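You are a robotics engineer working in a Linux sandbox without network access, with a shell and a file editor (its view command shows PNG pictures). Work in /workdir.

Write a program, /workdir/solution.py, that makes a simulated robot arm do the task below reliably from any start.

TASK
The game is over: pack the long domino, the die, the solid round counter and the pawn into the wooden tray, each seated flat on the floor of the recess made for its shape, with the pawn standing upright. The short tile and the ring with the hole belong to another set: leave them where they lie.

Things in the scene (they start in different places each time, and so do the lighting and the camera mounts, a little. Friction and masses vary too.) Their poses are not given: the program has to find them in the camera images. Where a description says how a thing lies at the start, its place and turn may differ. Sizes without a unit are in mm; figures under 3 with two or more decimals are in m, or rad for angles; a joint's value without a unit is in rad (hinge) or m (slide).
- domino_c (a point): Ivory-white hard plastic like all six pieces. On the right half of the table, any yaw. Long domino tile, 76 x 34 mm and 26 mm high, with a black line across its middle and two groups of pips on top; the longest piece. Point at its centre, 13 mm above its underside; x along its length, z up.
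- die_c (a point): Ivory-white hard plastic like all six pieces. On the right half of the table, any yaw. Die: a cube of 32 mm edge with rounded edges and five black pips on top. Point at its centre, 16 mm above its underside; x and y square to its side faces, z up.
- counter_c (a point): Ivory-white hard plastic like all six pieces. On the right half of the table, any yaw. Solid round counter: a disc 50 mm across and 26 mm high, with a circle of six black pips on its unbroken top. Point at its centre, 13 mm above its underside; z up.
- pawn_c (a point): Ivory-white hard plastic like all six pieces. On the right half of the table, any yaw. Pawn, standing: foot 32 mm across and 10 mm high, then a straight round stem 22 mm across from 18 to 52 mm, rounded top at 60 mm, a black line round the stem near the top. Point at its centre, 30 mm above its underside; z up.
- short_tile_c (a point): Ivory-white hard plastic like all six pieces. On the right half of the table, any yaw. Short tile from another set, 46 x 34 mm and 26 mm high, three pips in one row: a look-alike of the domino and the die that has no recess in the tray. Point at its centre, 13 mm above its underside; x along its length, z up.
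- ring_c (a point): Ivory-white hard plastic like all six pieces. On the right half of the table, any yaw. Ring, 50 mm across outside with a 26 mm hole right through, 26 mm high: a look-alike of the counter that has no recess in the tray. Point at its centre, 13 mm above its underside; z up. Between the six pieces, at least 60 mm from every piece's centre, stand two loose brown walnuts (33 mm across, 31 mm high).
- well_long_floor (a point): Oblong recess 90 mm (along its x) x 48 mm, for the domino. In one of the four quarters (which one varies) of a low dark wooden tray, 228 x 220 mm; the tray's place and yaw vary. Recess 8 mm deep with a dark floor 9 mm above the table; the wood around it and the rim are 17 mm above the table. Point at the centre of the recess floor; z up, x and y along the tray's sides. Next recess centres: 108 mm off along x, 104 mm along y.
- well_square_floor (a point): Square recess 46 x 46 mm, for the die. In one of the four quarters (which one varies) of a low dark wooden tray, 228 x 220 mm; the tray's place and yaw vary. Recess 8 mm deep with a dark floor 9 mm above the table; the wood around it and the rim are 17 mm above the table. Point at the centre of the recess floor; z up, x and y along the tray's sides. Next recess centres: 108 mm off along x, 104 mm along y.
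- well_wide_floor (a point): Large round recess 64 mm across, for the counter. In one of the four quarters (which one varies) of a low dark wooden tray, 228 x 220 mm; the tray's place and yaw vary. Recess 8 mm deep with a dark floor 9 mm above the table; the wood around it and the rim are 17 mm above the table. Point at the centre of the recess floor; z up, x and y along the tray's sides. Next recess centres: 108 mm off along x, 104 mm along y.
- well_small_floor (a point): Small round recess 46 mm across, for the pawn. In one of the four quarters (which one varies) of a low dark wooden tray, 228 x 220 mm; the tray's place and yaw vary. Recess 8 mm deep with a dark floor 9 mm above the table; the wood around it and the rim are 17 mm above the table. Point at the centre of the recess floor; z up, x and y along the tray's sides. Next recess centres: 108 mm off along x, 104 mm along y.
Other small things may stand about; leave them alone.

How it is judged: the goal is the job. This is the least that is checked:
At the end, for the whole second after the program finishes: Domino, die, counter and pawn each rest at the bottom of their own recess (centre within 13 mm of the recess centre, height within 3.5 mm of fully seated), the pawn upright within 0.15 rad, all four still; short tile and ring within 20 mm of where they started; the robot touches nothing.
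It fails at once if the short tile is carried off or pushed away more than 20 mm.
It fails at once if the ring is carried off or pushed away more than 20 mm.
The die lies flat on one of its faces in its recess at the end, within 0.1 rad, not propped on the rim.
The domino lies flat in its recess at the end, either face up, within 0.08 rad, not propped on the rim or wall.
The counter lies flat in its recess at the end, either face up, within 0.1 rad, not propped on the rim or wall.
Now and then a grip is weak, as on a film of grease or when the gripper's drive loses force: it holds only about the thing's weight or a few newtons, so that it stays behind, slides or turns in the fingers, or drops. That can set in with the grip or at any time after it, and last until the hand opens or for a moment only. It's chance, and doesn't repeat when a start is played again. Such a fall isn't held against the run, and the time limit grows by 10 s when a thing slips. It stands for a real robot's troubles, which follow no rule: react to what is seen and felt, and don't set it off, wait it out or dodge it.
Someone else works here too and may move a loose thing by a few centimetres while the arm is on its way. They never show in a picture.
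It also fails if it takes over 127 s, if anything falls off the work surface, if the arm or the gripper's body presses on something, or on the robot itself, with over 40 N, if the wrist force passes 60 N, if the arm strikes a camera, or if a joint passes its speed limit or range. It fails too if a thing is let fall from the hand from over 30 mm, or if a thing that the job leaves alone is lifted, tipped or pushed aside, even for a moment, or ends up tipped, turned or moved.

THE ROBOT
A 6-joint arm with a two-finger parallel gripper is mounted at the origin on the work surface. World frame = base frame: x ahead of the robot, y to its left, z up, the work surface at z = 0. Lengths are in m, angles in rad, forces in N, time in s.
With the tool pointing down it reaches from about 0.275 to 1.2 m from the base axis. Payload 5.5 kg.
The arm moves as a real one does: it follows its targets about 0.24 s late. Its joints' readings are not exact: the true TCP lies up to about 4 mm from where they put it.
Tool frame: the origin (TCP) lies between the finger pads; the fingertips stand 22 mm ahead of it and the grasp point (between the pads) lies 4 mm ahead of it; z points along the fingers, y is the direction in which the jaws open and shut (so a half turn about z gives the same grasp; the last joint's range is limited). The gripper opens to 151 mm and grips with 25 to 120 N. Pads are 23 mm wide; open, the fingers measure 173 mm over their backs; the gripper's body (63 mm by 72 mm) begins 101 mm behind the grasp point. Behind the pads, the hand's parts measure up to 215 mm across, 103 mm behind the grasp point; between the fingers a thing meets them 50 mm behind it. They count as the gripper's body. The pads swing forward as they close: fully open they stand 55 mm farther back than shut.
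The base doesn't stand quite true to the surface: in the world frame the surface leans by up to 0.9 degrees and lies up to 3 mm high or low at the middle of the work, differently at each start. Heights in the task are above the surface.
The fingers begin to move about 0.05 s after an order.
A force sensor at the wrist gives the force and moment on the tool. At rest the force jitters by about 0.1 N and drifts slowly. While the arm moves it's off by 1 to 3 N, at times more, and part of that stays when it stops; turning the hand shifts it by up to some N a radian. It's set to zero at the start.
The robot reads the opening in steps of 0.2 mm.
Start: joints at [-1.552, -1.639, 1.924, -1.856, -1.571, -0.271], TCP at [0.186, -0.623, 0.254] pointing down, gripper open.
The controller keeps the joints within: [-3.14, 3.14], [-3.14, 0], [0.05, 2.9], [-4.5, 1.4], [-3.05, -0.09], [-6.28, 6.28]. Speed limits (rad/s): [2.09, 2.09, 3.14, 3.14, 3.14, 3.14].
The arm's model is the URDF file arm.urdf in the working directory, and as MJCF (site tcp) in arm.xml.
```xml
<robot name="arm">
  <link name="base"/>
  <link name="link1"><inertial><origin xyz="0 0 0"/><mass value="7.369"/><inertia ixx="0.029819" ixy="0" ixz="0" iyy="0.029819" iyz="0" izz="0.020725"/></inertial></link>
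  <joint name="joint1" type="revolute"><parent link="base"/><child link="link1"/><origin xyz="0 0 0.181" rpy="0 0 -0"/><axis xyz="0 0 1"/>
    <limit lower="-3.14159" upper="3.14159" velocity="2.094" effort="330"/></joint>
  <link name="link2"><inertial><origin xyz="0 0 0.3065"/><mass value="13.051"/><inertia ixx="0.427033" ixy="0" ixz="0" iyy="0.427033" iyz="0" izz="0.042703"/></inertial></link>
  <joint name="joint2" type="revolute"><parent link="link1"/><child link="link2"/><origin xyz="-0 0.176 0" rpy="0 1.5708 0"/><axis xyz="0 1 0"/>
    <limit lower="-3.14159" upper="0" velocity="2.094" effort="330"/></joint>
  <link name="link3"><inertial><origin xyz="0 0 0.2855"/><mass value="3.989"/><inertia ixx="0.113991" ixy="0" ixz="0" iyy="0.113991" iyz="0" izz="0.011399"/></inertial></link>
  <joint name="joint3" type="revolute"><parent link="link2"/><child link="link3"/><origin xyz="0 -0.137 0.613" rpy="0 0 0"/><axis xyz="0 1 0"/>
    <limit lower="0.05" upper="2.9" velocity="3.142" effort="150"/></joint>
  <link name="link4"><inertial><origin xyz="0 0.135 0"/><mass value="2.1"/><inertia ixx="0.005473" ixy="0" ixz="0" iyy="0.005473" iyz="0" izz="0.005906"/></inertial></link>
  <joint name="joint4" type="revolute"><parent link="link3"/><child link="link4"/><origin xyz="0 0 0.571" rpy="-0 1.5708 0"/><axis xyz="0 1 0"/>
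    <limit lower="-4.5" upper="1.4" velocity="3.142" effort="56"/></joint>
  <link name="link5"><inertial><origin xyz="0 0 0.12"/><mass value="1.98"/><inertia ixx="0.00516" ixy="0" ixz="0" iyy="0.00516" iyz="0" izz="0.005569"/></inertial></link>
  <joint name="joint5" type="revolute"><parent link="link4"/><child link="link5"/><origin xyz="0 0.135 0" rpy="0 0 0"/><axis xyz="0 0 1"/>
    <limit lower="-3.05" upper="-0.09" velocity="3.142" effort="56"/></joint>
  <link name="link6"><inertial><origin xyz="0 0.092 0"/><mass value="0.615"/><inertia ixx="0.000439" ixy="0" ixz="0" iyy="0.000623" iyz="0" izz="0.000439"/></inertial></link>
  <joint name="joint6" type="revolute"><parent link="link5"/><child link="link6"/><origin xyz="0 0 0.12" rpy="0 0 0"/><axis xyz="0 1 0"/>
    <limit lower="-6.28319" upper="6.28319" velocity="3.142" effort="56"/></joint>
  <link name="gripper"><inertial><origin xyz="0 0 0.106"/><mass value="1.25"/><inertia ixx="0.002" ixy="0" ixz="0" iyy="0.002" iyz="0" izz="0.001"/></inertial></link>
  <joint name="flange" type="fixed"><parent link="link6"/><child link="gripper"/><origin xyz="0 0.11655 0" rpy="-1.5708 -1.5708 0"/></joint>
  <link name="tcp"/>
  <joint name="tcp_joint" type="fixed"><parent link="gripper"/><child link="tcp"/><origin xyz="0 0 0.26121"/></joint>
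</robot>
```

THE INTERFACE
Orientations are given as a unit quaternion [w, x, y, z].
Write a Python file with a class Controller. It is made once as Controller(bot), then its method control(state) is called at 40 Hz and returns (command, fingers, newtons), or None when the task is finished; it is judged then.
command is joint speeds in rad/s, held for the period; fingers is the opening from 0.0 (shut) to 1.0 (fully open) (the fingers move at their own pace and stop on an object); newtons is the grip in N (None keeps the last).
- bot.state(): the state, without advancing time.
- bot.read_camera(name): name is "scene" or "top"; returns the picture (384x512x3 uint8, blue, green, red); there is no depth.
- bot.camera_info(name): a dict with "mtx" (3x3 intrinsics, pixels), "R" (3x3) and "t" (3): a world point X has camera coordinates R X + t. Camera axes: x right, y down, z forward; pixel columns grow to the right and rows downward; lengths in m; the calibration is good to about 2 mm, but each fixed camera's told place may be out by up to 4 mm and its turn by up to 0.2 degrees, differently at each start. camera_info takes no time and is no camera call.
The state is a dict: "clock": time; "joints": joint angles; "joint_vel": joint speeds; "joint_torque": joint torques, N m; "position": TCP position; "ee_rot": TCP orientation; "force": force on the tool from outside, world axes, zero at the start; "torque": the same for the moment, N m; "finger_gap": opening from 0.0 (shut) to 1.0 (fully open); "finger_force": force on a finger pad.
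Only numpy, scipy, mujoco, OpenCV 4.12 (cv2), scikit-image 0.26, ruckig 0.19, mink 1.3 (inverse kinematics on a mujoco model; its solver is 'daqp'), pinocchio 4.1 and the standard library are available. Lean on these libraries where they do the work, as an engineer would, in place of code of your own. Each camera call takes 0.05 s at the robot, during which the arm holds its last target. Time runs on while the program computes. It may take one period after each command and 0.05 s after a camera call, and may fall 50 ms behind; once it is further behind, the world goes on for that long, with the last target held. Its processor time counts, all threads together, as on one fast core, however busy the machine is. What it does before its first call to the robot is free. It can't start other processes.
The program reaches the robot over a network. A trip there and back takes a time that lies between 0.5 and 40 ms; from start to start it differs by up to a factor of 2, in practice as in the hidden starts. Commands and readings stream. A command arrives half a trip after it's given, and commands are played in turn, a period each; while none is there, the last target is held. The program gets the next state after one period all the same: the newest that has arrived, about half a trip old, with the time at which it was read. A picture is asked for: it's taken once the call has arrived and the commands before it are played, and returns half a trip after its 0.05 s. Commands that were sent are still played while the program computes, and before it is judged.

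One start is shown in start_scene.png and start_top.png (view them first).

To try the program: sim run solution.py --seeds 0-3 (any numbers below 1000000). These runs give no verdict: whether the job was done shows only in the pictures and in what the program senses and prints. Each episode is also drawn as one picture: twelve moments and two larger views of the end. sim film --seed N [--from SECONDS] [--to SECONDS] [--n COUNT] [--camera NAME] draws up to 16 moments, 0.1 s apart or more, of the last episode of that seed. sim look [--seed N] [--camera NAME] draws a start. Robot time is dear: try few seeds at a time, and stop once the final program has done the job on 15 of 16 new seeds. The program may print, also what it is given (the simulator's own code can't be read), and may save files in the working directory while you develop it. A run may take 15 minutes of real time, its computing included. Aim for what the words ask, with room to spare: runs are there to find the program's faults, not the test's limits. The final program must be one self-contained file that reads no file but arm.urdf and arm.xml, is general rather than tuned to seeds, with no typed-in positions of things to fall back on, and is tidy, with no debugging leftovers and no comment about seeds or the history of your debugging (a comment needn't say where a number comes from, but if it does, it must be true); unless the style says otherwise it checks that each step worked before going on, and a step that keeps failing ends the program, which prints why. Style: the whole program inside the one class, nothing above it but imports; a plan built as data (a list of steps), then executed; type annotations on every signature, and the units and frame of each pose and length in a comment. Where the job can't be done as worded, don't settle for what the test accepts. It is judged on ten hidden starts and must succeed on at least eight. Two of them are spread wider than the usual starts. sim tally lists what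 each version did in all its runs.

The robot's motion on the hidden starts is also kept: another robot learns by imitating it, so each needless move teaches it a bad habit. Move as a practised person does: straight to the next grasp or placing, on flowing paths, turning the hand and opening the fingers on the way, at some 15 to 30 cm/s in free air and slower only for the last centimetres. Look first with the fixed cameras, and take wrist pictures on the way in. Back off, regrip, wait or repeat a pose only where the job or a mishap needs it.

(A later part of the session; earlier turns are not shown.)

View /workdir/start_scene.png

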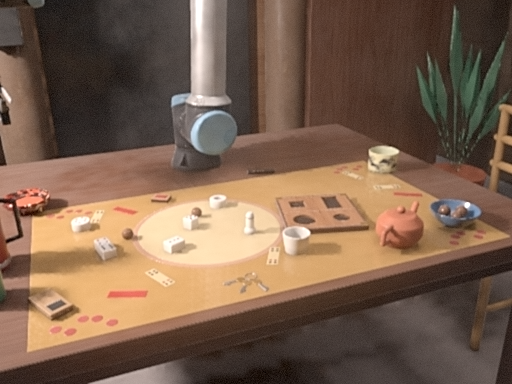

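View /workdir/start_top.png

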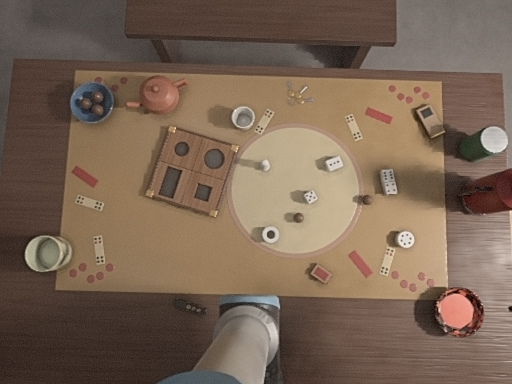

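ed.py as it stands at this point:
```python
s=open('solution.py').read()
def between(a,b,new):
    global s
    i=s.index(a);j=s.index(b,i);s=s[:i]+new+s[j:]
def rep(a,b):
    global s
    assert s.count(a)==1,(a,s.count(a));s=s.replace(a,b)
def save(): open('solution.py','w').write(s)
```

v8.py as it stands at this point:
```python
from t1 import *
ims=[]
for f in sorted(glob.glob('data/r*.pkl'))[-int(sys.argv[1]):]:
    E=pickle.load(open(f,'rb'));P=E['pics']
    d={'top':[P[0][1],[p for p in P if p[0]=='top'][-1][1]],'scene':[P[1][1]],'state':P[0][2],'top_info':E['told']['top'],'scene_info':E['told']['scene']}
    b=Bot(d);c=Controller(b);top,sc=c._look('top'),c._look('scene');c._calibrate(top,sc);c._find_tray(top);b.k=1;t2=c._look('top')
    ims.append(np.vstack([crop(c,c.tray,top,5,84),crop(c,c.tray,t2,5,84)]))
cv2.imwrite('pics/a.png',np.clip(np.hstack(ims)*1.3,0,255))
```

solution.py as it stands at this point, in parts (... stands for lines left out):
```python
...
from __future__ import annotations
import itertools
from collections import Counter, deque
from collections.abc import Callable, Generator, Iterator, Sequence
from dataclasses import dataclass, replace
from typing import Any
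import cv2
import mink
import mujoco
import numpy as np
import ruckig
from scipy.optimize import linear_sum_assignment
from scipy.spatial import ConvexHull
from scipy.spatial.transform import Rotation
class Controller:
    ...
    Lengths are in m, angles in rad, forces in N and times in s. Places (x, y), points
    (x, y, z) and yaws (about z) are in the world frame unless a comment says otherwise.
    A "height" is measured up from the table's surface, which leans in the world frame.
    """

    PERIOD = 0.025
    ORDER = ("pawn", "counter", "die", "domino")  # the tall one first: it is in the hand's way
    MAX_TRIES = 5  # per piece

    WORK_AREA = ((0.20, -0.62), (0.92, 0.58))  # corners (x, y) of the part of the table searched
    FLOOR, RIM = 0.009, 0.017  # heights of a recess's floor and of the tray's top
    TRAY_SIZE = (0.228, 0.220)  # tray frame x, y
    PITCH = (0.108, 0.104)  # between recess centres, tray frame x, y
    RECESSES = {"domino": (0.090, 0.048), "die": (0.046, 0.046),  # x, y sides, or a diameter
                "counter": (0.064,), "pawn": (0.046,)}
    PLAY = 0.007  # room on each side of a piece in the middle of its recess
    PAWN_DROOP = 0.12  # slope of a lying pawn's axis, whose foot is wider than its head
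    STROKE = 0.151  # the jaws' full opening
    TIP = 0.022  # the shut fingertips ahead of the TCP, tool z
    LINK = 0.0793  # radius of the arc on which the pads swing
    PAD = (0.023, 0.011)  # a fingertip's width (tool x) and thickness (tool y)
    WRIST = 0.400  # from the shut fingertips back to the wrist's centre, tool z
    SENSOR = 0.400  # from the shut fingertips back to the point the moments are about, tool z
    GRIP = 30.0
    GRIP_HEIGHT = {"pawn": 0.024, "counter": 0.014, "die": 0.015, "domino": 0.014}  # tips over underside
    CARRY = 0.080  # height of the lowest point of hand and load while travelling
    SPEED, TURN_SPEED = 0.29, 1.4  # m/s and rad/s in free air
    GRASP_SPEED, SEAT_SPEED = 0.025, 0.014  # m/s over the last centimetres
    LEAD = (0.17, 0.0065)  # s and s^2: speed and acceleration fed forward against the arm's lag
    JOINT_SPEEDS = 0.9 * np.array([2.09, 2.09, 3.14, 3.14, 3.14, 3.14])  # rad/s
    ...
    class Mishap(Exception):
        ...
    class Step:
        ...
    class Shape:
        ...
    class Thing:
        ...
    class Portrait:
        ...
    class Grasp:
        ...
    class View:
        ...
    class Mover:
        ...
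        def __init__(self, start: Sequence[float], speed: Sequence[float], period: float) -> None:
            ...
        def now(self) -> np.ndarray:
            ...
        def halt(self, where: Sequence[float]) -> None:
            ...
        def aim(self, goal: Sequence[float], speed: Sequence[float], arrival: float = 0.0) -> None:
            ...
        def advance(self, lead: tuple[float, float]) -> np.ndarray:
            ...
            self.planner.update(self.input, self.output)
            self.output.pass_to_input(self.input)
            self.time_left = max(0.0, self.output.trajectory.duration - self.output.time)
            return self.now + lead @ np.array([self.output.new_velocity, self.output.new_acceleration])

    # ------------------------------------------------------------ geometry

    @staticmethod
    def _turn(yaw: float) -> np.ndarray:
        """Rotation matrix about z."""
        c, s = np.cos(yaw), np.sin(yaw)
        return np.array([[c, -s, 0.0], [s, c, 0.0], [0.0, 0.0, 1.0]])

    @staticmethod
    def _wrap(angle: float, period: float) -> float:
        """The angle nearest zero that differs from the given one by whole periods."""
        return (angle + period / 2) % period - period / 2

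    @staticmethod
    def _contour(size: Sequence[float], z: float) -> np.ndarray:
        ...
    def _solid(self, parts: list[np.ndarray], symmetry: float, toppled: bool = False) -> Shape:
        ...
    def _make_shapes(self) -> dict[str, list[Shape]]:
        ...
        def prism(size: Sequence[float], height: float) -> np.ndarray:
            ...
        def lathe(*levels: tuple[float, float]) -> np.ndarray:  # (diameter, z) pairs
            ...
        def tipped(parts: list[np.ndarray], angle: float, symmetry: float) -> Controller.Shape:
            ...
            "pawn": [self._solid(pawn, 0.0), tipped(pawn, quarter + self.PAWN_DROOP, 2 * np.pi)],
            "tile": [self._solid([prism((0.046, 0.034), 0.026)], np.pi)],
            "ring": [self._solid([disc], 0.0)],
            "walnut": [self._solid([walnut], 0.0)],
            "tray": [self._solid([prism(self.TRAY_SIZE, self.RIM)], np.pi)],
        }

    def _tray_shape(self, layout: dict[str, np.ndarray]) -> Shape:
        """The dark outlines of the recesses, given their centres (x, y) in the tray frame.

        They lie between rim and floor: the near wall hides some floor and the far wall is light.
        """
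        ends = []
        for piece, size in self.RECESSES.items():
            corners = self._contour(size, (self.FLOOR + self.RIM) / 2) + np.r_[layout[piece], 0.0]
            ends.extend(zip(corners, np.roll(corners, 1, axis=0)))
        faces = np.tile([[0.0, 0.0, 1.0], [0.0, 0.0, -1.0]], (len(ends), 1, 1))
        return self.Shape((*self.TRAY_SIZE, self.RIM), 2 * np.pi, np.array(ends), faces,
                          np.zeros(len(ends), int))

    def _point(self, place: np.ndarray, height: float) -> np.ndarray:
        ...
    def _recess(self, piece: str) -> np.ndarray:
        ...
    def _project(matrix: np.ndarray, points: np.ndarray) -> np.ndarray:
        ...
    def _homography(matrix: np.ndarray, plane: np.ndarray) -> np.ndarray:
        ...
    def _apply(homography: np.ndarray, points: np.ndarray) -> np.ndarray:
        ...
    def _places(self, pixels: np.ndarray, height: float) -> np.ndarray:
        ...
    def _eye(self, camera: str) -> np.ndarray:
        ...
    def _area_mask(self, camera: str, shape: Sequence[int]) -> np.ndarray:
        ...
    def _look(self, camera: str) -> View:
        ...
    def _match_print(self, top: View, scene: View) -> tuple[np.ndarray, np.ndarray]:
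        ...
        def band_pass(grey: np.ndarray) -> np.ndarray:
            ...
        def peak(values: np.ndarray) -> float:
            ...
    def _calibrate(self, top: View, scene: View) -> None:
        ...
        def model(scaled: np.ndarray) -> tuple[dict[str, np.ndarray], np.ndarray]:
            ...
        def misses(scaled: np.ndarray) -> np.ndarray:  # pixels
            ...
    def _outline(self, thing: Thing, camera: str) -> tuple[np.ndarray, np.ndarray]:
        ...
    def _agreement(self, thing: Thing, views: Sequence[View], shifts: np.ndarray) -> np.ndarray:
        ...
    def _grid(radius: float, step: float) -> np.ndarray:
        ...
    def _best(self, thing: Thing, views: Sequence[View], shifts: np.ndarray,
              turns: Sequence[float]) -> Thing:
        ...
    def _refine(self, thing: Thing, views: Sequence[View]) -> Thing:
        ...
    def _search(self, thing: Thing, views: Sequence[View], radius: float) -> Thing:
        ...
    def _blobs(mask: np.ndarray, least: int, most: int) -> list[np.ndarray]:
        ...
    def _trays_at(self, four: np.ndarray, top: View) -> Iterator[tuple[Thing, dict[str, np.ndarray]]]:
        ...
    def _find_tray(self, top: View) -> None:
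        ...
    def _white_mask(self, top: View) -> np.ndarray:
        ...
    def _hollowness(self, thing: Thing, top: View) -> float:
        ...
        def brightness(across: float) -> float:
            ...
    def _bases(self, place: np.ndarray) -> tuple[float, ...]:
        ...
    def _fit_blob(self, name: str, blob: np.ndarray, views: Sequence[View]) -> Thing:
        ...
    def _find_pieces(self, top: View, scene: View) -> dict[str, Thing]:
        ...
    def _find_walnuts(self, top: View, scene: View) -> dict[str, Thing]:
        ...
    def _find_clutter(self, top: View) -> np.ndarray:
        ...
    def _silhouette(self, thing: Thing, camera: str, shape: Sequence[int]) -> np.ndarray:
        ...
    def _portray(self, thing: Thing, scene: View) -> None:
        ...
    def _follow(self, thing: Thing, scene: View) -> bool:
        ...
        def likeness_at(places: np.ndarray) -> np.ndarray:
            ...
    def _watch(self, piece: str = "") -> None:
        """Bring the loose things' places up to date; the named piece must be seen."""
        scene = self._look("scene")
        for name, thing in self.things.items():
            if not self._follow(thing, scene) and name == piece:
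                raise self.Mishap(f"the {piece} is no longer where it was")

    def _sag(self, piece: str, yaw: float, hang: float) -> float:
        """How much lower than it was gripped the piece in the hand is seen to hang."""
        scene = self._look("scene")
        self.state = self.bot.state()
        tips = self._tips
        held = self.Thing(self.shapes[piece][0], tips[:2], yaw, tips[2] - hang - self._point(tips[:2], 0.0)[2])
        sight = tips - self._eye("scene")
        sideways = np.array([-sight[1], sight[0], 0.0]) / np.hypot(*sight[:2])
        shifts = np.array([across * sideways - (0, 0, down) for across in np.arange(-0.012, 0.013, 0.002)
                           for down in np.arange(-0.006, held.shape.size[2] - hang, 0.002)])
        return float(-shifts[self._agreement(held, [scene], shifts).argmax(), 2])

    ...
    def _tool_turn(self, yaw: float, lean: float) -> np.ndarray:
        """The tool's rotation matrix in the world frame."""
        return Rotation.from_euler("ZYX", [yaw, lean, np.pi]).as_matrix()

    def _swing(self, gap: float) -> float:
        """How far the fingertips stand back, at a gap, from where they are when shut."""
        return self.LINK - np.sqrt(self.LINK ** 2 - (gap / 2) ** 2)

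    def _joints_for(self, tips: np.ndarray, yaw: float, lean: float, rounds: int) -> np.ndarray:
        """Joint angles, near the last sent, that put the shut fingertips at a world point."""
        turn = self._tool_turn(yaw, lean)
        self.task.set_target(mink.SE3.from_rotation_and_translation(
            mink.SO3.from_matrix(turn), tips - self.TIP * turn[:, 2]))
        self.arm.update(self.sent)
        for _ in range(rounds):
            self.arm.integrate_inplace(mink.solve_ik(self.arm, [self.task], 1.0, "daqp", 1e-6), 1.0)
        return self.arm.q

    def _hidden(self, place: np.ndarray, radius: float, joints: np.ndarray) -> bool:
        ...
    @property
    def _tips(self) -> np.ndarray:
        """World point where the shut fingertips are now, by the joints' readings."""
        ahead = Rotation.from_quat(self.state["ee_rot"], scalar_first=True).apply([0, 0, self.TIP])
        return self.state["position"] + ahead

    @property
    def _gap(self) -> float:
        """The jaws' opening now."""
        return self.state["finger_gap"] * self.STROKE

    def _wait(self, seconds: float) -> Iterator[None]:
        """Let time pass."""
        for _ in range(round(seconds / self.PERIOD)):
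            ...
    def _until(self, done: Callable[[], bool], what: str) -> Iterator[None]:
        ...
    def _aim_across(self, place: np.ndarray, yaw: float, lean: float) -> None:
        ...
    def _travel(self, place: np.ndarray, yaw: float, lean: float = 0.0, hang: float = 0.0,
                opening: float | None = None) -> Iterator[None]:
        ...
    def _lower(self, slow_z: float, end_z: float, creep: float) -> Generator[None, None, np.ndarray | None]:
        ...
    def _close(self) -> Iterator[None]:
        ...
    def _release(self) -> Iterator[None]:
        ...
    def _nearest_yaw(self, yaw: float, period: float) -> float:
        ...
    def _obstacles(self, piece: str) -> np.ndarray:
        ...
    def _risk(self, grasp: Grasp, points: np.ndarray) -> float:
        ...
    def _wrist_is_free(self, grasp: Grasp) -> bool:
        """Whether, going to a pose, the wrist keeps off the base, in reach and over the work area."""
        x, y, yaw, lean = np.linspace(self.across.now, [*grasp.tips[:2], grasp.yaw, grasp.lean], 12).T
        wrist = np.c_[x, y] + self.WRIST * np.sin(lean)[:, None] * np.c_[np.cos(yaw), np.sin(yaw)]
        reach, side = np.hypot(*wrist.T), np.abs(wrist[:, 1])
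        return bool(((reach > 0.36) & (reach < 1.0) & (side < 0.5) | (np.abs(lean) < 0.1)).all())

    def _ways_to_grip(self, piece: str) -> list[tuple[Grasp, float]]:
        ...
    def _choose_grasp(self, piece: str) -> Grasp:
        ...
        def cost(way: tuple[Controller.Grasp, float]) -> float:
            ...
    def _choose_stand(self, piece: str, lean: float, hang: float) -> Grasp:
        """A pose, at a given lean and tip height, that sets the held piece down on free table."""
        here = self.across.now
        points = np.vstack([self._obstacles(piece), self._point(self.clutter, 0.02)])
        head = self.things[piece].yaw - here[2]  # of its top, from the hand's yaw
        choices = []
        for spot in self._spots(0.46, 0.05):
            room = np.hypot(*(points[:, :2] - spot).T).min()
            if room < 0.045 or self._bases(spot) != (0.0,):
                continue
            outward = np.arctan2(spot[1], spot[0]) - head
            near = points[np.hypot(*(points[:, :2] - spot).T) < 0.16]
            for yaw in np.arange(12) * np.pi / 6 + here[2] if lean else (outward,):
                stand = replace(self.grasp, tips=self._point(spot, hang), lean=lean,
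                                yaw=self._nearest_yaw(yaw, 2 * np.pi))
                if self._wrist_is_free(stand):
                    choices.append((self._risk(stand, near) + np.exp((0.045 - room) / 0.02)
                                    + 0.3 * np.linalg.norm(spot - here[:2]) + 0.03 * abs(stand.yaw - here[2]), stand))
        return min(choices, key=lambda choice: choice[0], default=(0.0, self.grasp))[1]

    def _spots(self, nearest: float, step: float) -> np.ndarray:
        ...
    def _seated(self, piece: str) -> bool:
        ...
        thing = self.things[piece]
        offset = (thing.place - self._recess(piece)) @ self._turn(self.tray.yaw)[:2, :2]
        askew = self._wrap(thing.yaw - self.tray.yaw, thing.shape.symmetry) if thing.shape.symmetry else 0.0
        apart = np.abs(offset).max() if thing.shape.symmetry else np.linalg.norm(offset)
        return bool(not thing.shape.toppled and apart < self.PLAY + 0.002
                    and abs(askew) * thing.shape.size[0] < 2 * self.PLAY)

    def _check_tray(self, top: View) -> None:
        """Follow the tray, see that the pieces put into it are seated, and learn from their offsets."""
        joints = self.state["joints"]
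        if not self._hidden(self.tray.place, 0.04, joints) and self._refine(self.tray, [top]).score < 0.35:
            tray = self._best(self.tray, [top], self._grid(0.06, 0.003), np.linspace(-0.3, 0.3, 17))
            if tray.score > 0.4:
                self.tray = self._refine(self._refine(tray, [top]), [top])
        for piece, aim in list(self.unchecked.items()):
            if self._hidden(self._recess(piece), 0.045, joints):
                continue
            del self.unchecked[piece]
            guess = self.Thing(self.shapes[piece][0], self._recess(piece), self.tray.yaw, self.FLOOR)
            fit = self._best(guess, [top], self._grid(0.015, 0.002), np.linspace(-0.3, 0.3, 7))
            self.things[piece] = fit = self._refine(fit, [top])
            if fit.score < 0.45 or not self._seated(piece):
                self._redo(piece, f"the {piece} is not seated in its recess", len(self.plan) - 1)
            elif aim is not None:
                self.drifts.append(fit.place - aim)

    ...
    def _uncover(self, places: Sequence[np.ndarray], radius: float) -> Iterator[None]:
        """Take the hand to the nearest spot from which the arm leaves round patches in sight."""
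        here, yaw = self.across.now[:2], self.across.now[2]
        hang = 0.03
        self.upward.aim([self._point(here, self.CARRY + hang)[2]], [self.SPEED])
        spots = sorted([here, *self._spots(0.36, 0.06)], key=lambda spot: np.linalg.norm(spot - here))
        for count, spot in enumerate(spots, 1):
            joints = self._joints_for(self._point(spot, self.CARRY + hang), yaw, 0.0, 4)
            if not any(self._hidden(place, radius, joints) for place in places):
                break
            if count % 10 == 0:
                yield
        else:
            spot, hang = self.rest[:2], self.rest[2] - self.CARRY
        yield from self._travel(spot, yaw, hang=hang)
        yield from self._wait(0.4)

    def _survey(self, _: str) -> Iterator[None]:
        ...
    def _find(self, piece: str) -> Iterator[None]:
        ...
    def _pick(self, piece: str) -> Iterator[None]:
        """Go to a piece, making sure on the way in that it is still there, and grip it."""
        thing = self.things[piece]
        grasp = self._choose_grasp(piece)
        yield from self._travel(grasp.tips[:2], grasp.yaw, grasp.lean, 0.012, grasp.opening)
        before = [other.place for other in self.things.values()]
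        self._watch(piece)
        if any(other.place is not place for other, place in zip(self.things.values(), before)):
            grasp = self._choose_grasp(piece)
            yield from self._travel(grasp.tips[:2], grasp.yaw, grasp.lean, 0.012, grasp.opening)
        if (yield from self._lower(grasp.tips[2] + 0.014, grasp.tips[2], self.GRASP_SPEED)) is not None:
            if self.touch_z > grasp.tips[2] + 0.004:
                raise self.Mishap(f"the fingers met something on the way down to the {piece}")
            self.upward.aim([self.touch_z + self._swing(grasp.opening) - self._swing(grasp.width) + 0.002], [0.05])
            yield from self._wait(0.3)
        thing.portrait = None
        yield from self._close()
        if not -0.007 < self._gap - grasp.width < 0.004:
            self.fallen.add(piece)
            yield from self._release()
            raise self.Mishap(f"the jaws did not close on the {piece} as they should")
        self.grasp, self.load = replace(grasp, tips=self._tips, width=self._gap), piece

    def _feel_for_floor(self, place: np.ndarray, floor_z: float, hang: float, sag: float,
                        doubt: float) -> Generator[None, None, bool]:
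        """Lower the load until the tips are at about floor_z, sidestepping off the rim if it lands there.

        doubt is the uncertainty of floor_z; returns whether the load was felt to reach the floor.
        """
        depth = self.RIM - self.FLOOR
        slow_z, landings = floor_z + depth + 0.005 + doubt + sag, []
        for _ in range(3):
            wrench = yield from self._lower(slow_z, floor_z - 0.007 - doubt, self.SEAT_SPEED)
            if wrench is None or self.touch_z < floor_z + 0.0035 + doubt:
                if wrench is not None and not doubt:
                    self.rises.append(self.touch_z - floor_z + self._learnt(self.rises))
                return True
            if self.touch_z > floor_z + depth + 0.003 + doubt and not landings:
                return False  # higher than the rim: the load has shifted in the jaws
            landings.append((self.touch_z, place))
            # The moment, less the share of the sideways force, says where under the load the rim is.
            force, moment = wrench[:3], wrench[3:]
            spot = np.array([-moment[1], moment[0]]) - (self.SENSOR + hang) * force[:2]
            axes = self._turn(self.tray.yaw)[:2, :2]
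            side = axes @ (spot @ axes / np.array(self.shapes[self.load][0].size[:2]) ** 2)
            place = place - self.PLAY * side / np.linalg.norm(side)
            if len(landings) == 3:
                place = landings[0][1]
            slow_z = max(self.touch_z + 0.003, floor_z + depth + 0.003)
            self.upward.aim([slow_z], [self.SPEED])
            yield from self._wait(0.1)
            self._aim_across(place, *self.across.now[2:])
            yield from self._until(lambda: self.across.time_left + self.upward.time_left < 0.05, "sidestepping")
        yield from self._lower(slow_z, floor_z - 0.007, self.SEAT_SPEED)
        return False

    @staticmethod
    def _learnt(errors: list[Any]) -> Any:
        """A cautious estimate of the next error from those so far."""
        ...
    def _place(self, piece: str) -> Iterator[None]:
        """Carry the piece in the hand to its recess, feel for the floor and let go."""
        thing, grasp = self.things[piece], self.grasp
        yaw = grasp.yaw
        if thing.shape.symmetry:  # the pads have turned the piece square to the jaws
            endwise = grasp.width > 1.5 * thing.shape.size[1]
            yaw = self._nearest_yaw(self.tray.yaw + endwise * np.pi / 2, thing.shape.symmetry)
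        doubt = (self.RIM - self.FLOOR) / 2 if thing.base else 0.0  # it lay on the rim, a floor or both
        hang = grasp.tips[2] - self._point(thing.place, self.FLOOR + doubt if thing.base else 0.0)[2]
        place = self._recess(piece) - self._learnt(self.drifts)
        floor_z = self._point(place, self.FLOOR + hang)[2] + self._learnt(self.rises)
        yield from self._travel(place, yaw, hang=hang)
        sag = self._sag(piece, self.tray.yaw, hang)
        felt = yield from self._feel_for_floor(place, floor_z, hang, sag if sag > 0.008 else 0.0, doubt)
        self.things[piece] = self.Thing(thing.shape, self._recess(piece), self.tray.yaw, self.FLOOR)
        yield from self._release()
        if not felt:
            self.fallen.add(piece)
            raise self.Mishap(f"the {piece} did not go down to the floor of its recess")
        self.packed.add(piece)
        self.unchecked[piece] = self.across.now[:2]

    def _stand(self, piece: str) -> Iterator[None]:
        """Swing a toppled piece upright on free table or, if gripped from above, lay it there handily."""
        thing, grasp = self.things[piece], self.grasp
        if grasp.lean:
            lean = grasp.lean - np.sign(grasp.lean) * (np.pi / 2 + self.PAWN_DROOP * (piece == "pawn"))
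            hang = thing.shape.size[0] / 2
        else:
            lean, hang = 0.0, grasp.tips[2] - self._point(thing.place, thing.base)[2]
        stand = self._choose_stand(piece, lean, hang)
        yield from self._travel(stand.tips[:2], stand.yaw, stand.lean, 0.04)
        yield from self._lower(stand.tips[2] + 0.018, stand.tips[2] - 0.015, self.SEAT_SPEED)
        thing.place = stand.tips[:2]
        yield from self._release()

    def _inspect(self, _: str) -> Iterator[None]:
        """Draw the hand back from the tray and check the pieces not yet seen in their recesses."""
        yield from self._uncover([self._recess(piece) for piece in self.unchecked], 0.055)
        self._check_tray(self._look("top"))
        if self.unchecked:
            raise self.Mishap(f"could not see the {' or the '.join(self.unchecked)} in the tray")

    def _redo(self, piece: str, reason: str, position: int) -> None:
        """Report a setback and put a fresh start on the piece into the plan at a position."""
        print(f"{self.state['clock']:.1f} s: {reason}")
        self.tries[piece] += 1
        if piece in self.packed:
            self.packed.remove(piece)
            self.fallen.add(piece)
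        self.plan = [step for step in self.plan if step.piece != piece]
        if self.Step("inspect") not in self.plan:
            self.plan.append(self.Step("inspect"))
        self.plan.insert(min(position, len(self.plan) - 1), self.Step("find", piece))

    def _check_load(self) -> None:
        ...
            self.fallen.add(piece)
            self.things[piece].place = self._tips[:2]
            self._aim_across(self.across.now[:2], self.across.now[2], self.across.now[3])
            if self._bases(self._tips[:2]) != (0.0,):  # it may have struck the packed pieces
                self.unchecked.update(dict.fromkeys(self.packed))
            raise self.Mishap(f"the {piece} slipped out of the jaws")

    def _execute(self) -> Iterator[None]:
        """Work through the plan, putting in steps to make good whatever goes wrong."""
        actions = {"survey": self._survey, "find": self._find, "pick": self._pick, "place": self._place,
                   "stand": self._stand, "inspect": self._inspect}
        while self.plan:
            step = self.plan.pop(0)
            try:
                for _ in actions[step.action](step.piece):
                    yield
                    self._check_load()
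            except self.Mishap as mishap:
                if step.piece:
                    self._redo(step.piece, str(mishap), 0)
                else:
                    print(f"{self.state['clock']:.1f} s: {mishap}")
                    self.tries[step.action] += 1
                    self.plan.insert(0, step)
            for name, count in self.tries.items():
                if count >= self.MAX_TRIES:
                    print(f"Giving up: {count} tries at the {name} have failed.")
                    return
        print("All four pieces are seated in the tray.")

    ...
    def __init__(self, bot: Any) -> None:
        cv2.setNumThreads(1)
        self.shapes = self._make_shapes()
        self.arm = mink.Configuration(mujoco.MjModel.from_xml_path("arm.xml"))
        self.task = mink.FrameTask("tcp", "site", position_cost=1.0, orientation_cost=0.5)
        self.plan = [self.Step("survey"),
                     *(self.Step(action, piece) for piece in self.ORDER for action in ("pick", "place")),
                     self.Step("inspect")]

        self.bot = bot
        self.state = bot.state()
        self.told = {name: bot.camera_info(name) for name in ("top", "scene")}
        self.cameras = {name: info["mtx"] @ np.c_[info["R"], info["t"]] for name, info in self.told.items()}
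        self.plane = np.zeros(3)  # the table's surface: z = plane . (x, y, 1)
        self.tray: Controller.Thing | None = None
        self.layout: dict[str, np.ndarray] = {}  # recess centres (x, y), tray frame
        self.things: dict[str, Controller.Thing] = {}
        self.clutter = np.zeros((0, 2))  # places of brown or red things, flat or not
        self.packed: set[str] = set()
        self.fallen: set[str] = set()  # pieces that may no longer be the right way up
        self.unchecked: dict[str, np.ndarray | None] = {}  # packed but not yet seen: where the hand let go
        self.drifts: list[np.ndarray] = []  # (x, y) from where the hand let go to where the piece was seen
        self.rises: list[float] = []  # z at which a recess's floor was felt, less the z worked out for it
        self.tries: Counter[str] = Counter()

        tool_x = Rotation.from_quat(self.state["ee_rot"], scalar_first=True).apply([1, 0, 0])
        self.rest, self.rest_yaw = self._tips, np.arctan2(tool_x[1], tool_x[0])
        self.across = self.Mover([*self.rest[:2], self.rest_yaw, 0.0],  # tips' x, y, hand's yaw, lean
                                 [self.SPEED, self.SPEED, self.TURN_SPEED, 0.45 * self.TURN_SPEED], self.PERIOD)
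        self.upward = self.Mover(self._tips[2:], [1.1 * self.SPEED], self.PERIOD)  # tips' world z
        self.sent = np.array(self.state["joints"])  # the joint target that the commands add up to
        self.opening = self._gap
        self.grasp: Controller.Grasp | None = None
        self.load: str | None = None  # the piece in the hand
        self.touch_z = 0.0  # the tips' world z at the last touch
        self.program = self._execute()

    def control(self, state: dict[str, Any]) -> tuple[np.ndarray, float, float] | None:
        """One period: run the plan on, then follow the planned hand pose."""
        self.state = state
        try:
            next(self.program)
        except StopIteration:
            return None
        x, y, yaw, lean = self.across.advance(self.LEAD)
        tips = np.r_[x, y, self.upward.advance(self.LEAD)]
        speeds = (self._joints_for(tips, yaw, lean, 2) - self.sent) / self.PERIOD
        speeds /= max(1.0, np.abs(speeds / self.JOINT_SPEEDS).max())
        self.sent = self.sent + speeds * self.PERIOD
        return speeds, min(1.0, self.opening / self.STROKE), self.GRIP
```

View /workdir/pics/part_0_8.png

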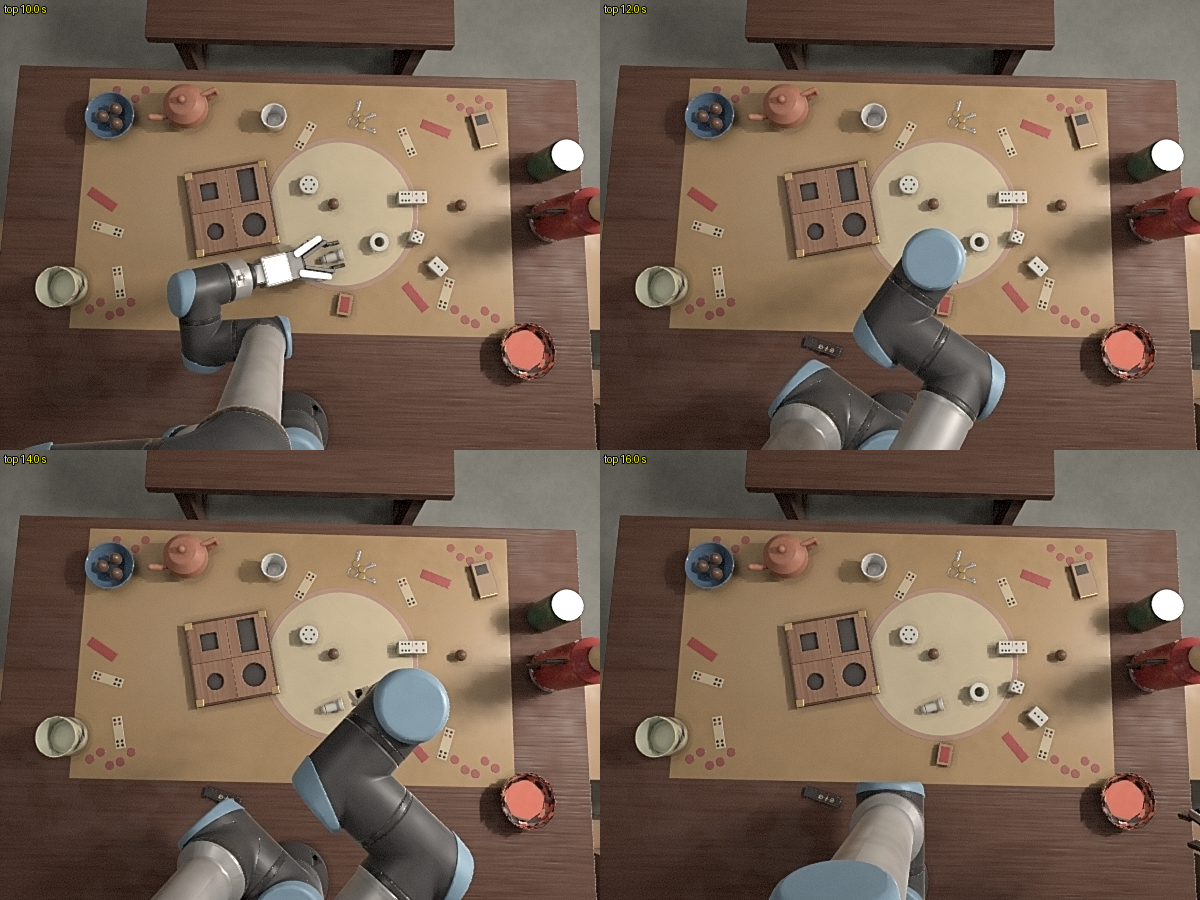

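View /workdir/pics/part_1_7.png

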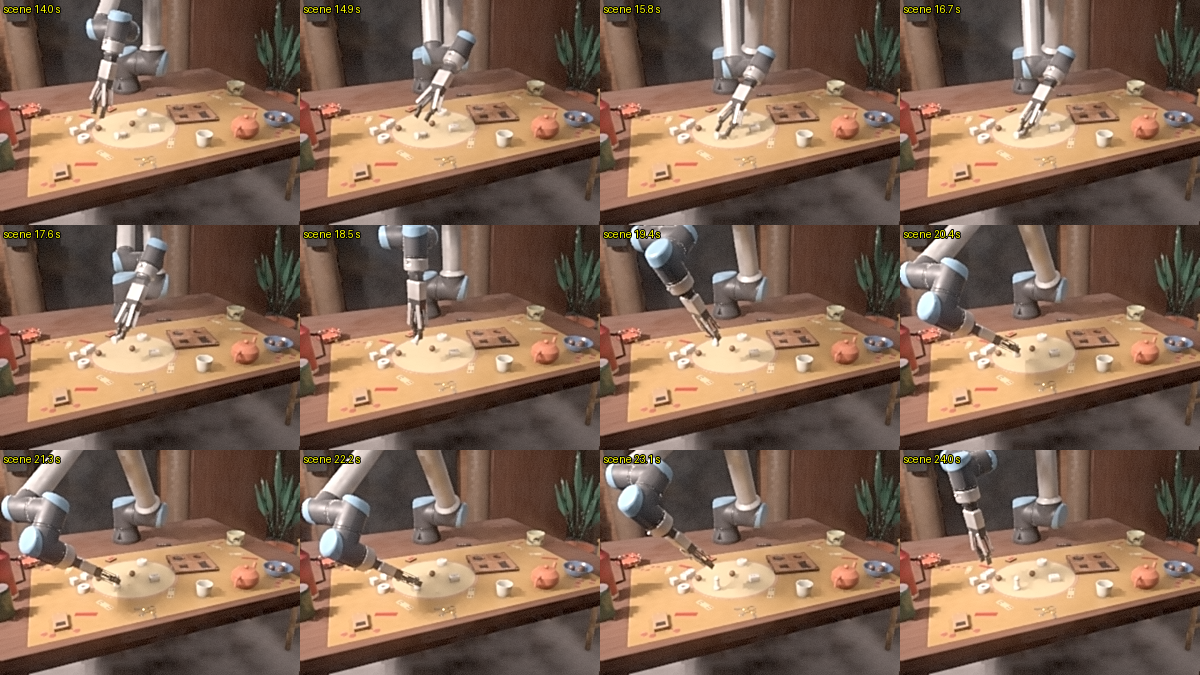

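```bash
cd /workdir; python - <<'E'
from ed import *
# IK seeding
rep('''    def _joints_for(self, tips: np.ndarray, yaw: float, lean: float, rounds: int) -> np.ndarray:
        """Joint angles, near the last sent, that put the shut fingertips at a world point."""''','''    def _joints_for(self, tips: np.ndarray, yaw: float, lean: float, near: np.ndarray, rounds: int) -> np.ndarray:
        """Joint angles, near the given ones, that put the shut fingertips at a world point."""''')
rep("self.arm.update(self.sent)","self.arm.update(near)")
rep("self._joints_for(tips, yaw, lean, 2)","self._joints_for(tips, yaw, lean, self.sent, 2)")
rep('''            joints = self._joints_for(self._point(spot, self.CARRY + hang), yaw, 0.0, 4)
''','''            turn = np.arctan2(spot[1], spot[0]) - np.arctan2(self.rest[1], self.rest[0])
            joints = self._joints_for(self._point(spot, self.CARRY + hang), self.rest_yaw + turn, 0.0,
                                      self.rest_joints + turn * np.eye(6)[0], 3)
''')
rep("        self.sent = np.array(self.state[\"joints\"])","        self.rest_joints = np.array(self.state[\"joints\"])\n        self.sent = self.rest_joints")
rep('''        return bool(((reach > 0.36) & (reach < 1.0) & (side < 0.5) | (np.abs(lean) < 0.1)).all())''',
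'''        return bool(((reach > np.minimum(0.36, np.hypot(x, y) - 0.02)) & (reach < 1.0)
                     & (side < np.maximum(0.5, np.abs(y) + 0.02))).all())''')
rep("if room < 0.045 or self._bases(spot) != (0.0,):","if room < 0.045 or abs(spot[1]) > 0.3 or self._bases(spot) != (0.0,):")
rep("np.exp((0.045 - room) / 0.02)","np.exp((0.045 - room) / 0.015)")
rep('''        stand = self._choose_stand(piece, lean, hang)
''','''        stand = self._choose_stand(piece, lean, hang)
        self.tries[piece] += 1
''')
rep("        thing.place = stand.tips[:2]\n","        self.things[piece] = self.Thing(thing.shape, stand.tips[:2])\n")
rep("MAX_TRIES = 5","MAX_TRIES = 7")
rep("        thing.portrait = None\n","")
rep("            if not self._follow(thing, scene) and name == piece:","            if not self._follow(thing, scene) and name == piece:")
# slips
between("    def _redo(","    def _execute(",'''    def _redo(self, piece: str, reason: str, position: int, actions: Sequence[str] = ("find",)) -> None:
        """Report a setback and put new steps for the piece into the plan at a position."""
        print(f"{self.state['clock']:.1f} s: {reason}")
        self.tries[piece] += 1
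        if piece in self.packed:
            self.packed.remove(piece)
            self.fallen.add(piece)
        self.plan = [step for step in self.plan if step.piece not in (piece, "")]
        self.plan[position:position] = [self.Step(action, piece) for action in actions]
        self.plan.append(self.Step("inspect"))

    def _lost_load(self) -> bool:
        """Watch the grip; if the piece has left the jaws, plan to fetch it and say so."""
        if self.load is None:
            return False
        self.weakened |= self.state["finger_force"] < 0.5 * self.GRIP
        if self._gap > self.grasp.width - 0.007:
            return False
        piece, self.load = self.load, None
        thing, here = self.things[piece], self._tips
        self.fallen.add(piece)
        if np.linalg.norm(here - self.grasp.tips) < 0.04 and not thing.base and not thing.shape.toppled:
            self._redo(piece, f"the {piece} stayed behind", 0, ("pick", "place"))
            return True
        self.things[piece] = self.Thing(thing.shape, here[:2])
        if np.linalg.norm(here[:2] - self.tray.place) < 0.25:  # it may have struck the packed pieces
            self.unchecked.update(dict.fromkeys(self.packed))
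        self._redo(piece, f"the {piece} slipped out of the jaws", 0)
        return True

''')
rep("                    self._check_load()\n","                    if self._lost_load():\n                        break\n")
rep("        self.grasp, self.load = replace(grasp, tips=self._tips, width=self._gap), piece\n","        self.grasp, self.load = replace(grasp, tips=self._tips, width=self._gap), piece\n        self.weakened = False\n")
rep("        self.touch_z = 0.0","        self.weakened = False  # the grip on it has faltered\n        self.touch_z = 0.0")
rep('''    def _sag(self, piece: str, yaw: float, hang: float) -> float:
        """How much lower than it was gripped the piece in the hand is seen to hang."""
''','''    def _sag(self, piece: str, turn: float, hang: float) -> float:
        """How much lower than it was gripped the piece in the hand is seen to hang.

        turn is the piece's yaw less the hand's, hang the height of the tips over its underside.
        """
''')
rep("        tips = self._tips\n        held = self.Thing(self.shapes[piece][0], tips[:2], yaw, tips[2] - hang - self._point(tips[:2], 0.0)[2])",
    "        tips = self._tips\n        held = self.Thing(self.shapes[piece][0], tips[:2], self._yaw + turn,\n                          tips[2] - hang - self._point(tips[:2], 0.0)[2])")
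rep('''    @property
    def _gap(self)''','''    @property
    def _yaw(self) -> float:
        """The hand's yaw now."""
        tool_x = Rotation.from_quat(self.state["ee_rot"], scalar_first=True).apply([1, 0, 0])
        return float(np.arctan2(tool_x[1], tool_x[0]))

    @property
    def _gap(self)''')
rep('''        tool_x = Rotation.from_quat(self.state["ee_rot"], scalar_first=True).apply([1, 0, 0])
        self.rest, self.rest_yaw = self._tips, np.arctan2(tool_x[1], tool_x[0])''','''        self.rest, self.rest_yaw = self._tips, self._yaw''')
between("    def _feel_for_floor(","    @staticmethod\n    def _learnt",'''    def _feel_for_floor(self, place: np.ndarray, floor_z: float, hang: float,
                        slack: float) -> Generator[None, None, bool]:
        """Lower the load into a recess, sidestepping off the rim if it lands there.

        It should reach the floor with the tips at world z = floor_z, or up to slack higher.
        Returns whether it did.
        """
        rim_z = floor_z + slack + self.RIM - self.FLOOR
        slow_z, first = rim_z + 0.005, place
        for count in range(4):
            wrench = yield from self._lower(slow_z, floor_z - 0.007, self.SEAT_SPEED)
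            if wrench is None or self.touch_z < floor_z + slack + 0.0035:
                if wrench is not None and not slack:
                    self.rises.append(self.touch_z - floor_z + self._learnt(self.rises))
                return True
            if count == 3 or self.touch_z > rim_z + 0.004:
                break
            # The moment, less the share of the sideways force, says where under the load the rim is.
            force, moment = wrench[:3], wrench[3:]
            spot = np.array([-moment[1], moment[0]]) - (self.SENSOR + hang) * force[:2]
            axes = self._turn(self.tray.yaw)[:2, :2]
            side = axes @ (spot @ axes / np.array(self.shapes[self.load][0].size[:2]) ** 2)
            place = first if count == 2 else place - self.PLAY * side / np.linalg.norm(side)
            slow_z = max(self.touch_z, rim_z) + 0.003
            self.upward.aim([slow_z], [self.SPEED])
            yield from self._wait(0.1)
            self._aim_across(place, *self.across.now[2:])
            yield from self._until(lambda: self.across.time_left + self.upward.time_left < 0.05, "sidestepping")
        return False

''')
between("        doubt = (self.RIM","        self.things[piece] = self.Thing(thing.shape, self._recess(piece)",'''        hang = grasp.tips[2] - self._point(thing.place, self.RIM if thing.base else 0.0)[2]
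        slack = self.RIM - self.FLOOR if thing.base else 0.0  # it may have lain in a recess
        place = self._recess(piece) - self._learnt(self.drifts)
        floor_z = self._point(place, self.FLOOR + hang)[2] + self._learnt(self.rises)
        yield from self._travel(place, yaw, hang=hang + slack)
        sag = self._sag(piece, self.tray.yaw - yaw, hang)
        if self.weakened or sag > 0.007:
            slack = max(slack, sag + 0.002, 0.004)
        felt = yield from self._feel_for_floor(place, floor_z, hang, slack)
''')
rep('''        self.unchecked[piece] = self.across.now[:2]
''','''        self.unchecked[piece] = None if slack else self.across.now[:2]
''')
rep("# packed but not yet seen: where the hand let go","# packed, not yet seen: place let go at, if sure")
# propped test
rep('''    def _tray_shape(''','''    def _make_propped(self, piece: str) -> list[tuple[Shape, float]]:
        """A piece with its +x side up on the rim, and the yaws, tray frame, at which that can be."""
        shape, ways = self.shapes[piece][0], []
        for turn in np.arange(4) * np.pi / 2 if shape.symmetry else (0.0,):
            parts = [shape.ends[shape.part == k].reshape(-1, 3) @ self._turn(turn) for k in np.unique(shape.part)]
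            slope = Rotation.from_euler("y", -np.arcsin((self.RIM - self.FLOOR) / np.ptp(parts[0][:, 0])))
            propped = self._solid([slope.apply(np.unique(part, axis=0)) for part in parts], 2 * np.pi)
            ways += [(propped, yaw) for yaw in ((turn,) if shape.symmetry else np.arange(8) * np.pi / 4)]
        return ways

    def _tray_shape(''')
rep("        self.arm = mink","        self.propped = {piece: self._make_propped(piece) for piece in self.ORDER}\n        self.arm = mink")
rep('''    def _check_tray(''','''    def _is_propped(self, piece: str, views: Sequence[View]) -> bool:
        """Whether a piece looks more like one leaning on the rim than one lying on its recess's floor."""
        scores = []
        for shape, yaw in self.propped[piece]:
            yaw += self.tray.yaw
            guess = self.Thing(shape, self._recess(piece) + 0.009 * self._turn(yaw)[:2, 0], yaw, self.FLOOR)
            scores.append(self._best(guess, views, self._grid(0.006, 0.001), (-0.08, 0.0, 0.08)).score)
        return max(scores) > self._refine(self.things[piece], views).score

    def _check_tray(''')
rep("            if fit.score < 0.45 or not self._seated(piece):\n                self._redo(piece, f\"the {piece} is not seated in its recess\", len(self.plan) - 1)",
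"""            if fit.score < 0.45 or not self._seated(piece) or (
                    aim is None and self._is_propped(piece, [top, self._look("scene")])):
                self._redo(piece, f"the {piece} is not seated in its recess", len(self.plan))""")
save()
E
cat > inj_prop.py <<'E'

class Controller(Controller):
    def _feel_for_floor(s,place,fz,hang,slack):
        s.k=getattr(s,'k',int(s.tray.place[0]*1e4))+1;ang=s.k*np.pi/2+s.tray.yaw
        off=.0115*np.array([np.cos(ang),np.sin(ang)])*(s.k%3>0);print('  OFFSET',(off*1e3).round(1));place=place+off
        s._aim_across(place,*s.across.input.target_position[2:])
        r=yield from super()._feel_for_floor(place,fz,hang,.009);return r
    def _check_tray(s,top):
        for p in s.unchecked: s.unchecked[p]=None
        super()._check_tray(top)
    def _seated(s,p): super()._seated(p);return True
    def _is_propped(s,piece,views):
        t0=time.process_time();r=super()._is_propped(piece,views);dt=time.process_time()-t0
        sc=max(s._best(s.Thing(sh,s._recess(piece)+.009*s._turn(y+s.tray.yaw)[:2,0],y+s.tray.yaw,s.FLOOR),views,s._grid(.006,.001),(-.08,0,.08)).score for sh,y in s.propped[piece])
        print('  PROPPED',piece,r,'%.2f flat %.2f'%(sc,s._refine(s.things[piece],views).score),'%.0f ms'%(dt*1e3));return False
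    def _redo(s,piece,reason,*a):
        if 'not seated' in reason: print('  WOULD REDO',piece)
        else: super()._redo(piece,reason,*a)
E
python mk.py inj_prop.py; sim run dev.py --seeds 9-11 | grep -v grasp; python v8.py 3
```

View /workdir/pics/a.png

```text
seed 9: ran (46.38 s, 0.94 s of it while the program computed)
  peaks (forces smoothed over 0.04 s; joint_speed as a share of its limit): {'wrist_N': 18.71, 'joint_speed': 0.41}; upsets: ['domino was moved 22 mm at 2.1 s']
  printed:
      2.7 follow ['domino'] [-20. -11.] True
      2.7 follow ['walnut 2'] [0. 0.] False
    5.0 s: the pawn slipped out of the jaws
      7.5 follow ['walnut 2'] [0. 0.] False
      11.8 sag -0
      OFFSET [11.3  2.2]
      13.8 touch pawn 5.7 [-3.9  -0.96 16.03 -0.41  1.59 -0.04] [0.5077 0.3318]
      18.9 seat pawn [-6.  2.] yaw 0.0 score 0.46 base 0.009 True
      PROPPED pawn True 0.62 flat 0.45 20 ms
      22.1 sag 2
      OFFSET [-0.  0.]
      24.7 touch counter -3.4 [-5.29 -0.71 19.52 -0.38  2.09 -0.02] [0.516  0.2275]
      28.1 seat counter [-0.3 -4. ] yaw 0.0 score 0.88 base 0.009 True
      PROPPED counter False 0.55 flat 0.67 12 ms
    28.6 s: the die stayed behind
      32.7 sag 2
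      OFFSET [-11.3  -2.2]
      34.5 touch die 7.1 [-3.   -0.7  15.21 -0.42  1.4  -0.  ] [0.3791 0.3072]
      37.2 follow ['walnut 2'] [0. 0.] False
      38.9 seat die [-5.3  1. ] yaw -3.1 score 0.49 base 0.009 True
      PROPPED die True 0.42 flat 0.36 6 ms
      41.4 sag 2
      OFFSET [  2.2 -11.3]
      43.3 touch domino 6.1 [-4.39  0.39 18.57 -0.34  1.85 -0.05] [0.4121 0.1959]
      44.9 seat domino [ 3.3 -7.3] yaw 1.1 score 0.74 base 0.009 True
      PROPPED domino True 0.56 flat 0.52 8 ms
    All four pieces are seated in the tray.
    r1799221390.520.pkl
seed 10: ran (36.58 s, 0.53 s of it while the program computed)
  peaks (forces smoothed over 0.04 s; joint_speed as a share of its limit): {'wrist_N': 16.12, 'joint_speed': 0.31}
  printed:
      6.3 sag 4
      OFFSET [ 0. -0.]
      8.4 touch pawn 4.0 [-2.77  0.53 15.51  0.23  1.34 -0.02] [0.5352 0.1388]
      12.2 seat pawn [-2.  -1.3] yaw 0.0 score 0.85 base 0.009 True
      PROPPED pawn False 0.47 flat 0.68 19 ms
      14.2 sag -2
      OFFSET [ 2.8 11.1]
      16.0 touch counter 7.2 [-4.06 -0.33 14.23  0.18  1.8   0.07] [0.5124 0.0491]
      19.8 seat counter [0.3 4.3] yaw 0.0 score 0.89 base 0.009 True
      PROPPED counter True 0.65 flat 0.62 10 ms
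      22.2 sag -2
      OFFSET [-11.1   2.8]
      24.1 touch die 6.8 [-3.16 -0.08 15.5   0.05  1.42  0.01] [0.6287 0.115 ]
      28.5 seat die [-6.  -1.7] yaw -8.3 score 0.58 base 0.009 True
      PROPPED die True 0.45 flat 0.43 8 ms
      31.1 sag -2
      OFFSET [-0. -0.]
      33.5 touch domino -1.3 [-3.64  0.76 17.6   0.6   1.77  0.01] [0.6142 0.0114]
      35.1 seat domino [-0.3  0. ] yaw -0.5 score 0.80 base 0.009 True
      PROPPED domino False 0.53 flat 0.67 8 ms
    All four pieces are seated in the tray.
    r1799221390.463.pkl
seed 11: ran (36.95 s, 0.45 s of it while the program computed)
  peaks (forces smoothed over 0.04 s; joint_speed as a share of its limit): {'wrist_N': 18.77, 'joint_speed': 0.58}
  printed:
      2.0 follow ['counter'] [0. 0.] False
      6.6 sag 10
      OFFSET [-10.9   3.7]
      8.5 touch pawn 7.2 [-3.97 -0.74 18.22 -0.29  1.65 -0.01] [0.4743 0.2354]
      12.2 seat pawn [-6.  2.] yaw 0.0 score 0.47 base 0.009 True
      PROPPED pawn True 0.24 flat 0.23 19 ms
      14.7 sag -0
      OFFSET [ -3.7 -10.9]
      16.4 touch counter 8.5 [-2.21  0.38 11.75  0.15  1.21 -0.01] [0.6171 0.2848]
      19.2 follow ['domino'] [0. 0.] False
      20.9 seat counter [-4.3 -5.7] yaw 0.0 score 0.77 base 0.009 True
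      PROPPED counter False 0.57 flat 0.68 11 ms
      24.0 sag -0
      OFFSET [ 0. -0.]
      26.4 touch die -0.2 [-3.99 -1.65 17.12 -0.45  1.7   0.02] [0.5185 0.3303]
      30.0 seat die [-3.7  1.3] yaw 2.6 score 0.68 base 0.009 True
      PROPPED die False 0.39 flat 0.48 7 ms
      31.5 sag 4
      OFFSET [ 3.7 10.9]
      33.9 touch domino 0.1 [-0.63 -0.59  3.65 -0.22  0.14  0.  ] [0.5912 0.2081]
      35.5 seat domino [3. 4.] yaw -0.5 score 0.79 base 0.009 True
      PROPPED domino False 0.54 flat 0.63 9 ms
    All four pieces are seated in the tray.
    r1799221390.464.pkl
seed 9 drawn, picture: /workdir/pics/film_39_9.png
seed 10 drawn, picture: /workdir/pics/film_39_10.png
seed 11 drawn, picture: /workdir/pics/film_39_11.png
3 run
[ WARN:0@0.660] global loadsave.cpp:1063 imwrite_ Unsupported depth image for selected encoder is fallbacked to CV_8U.
```

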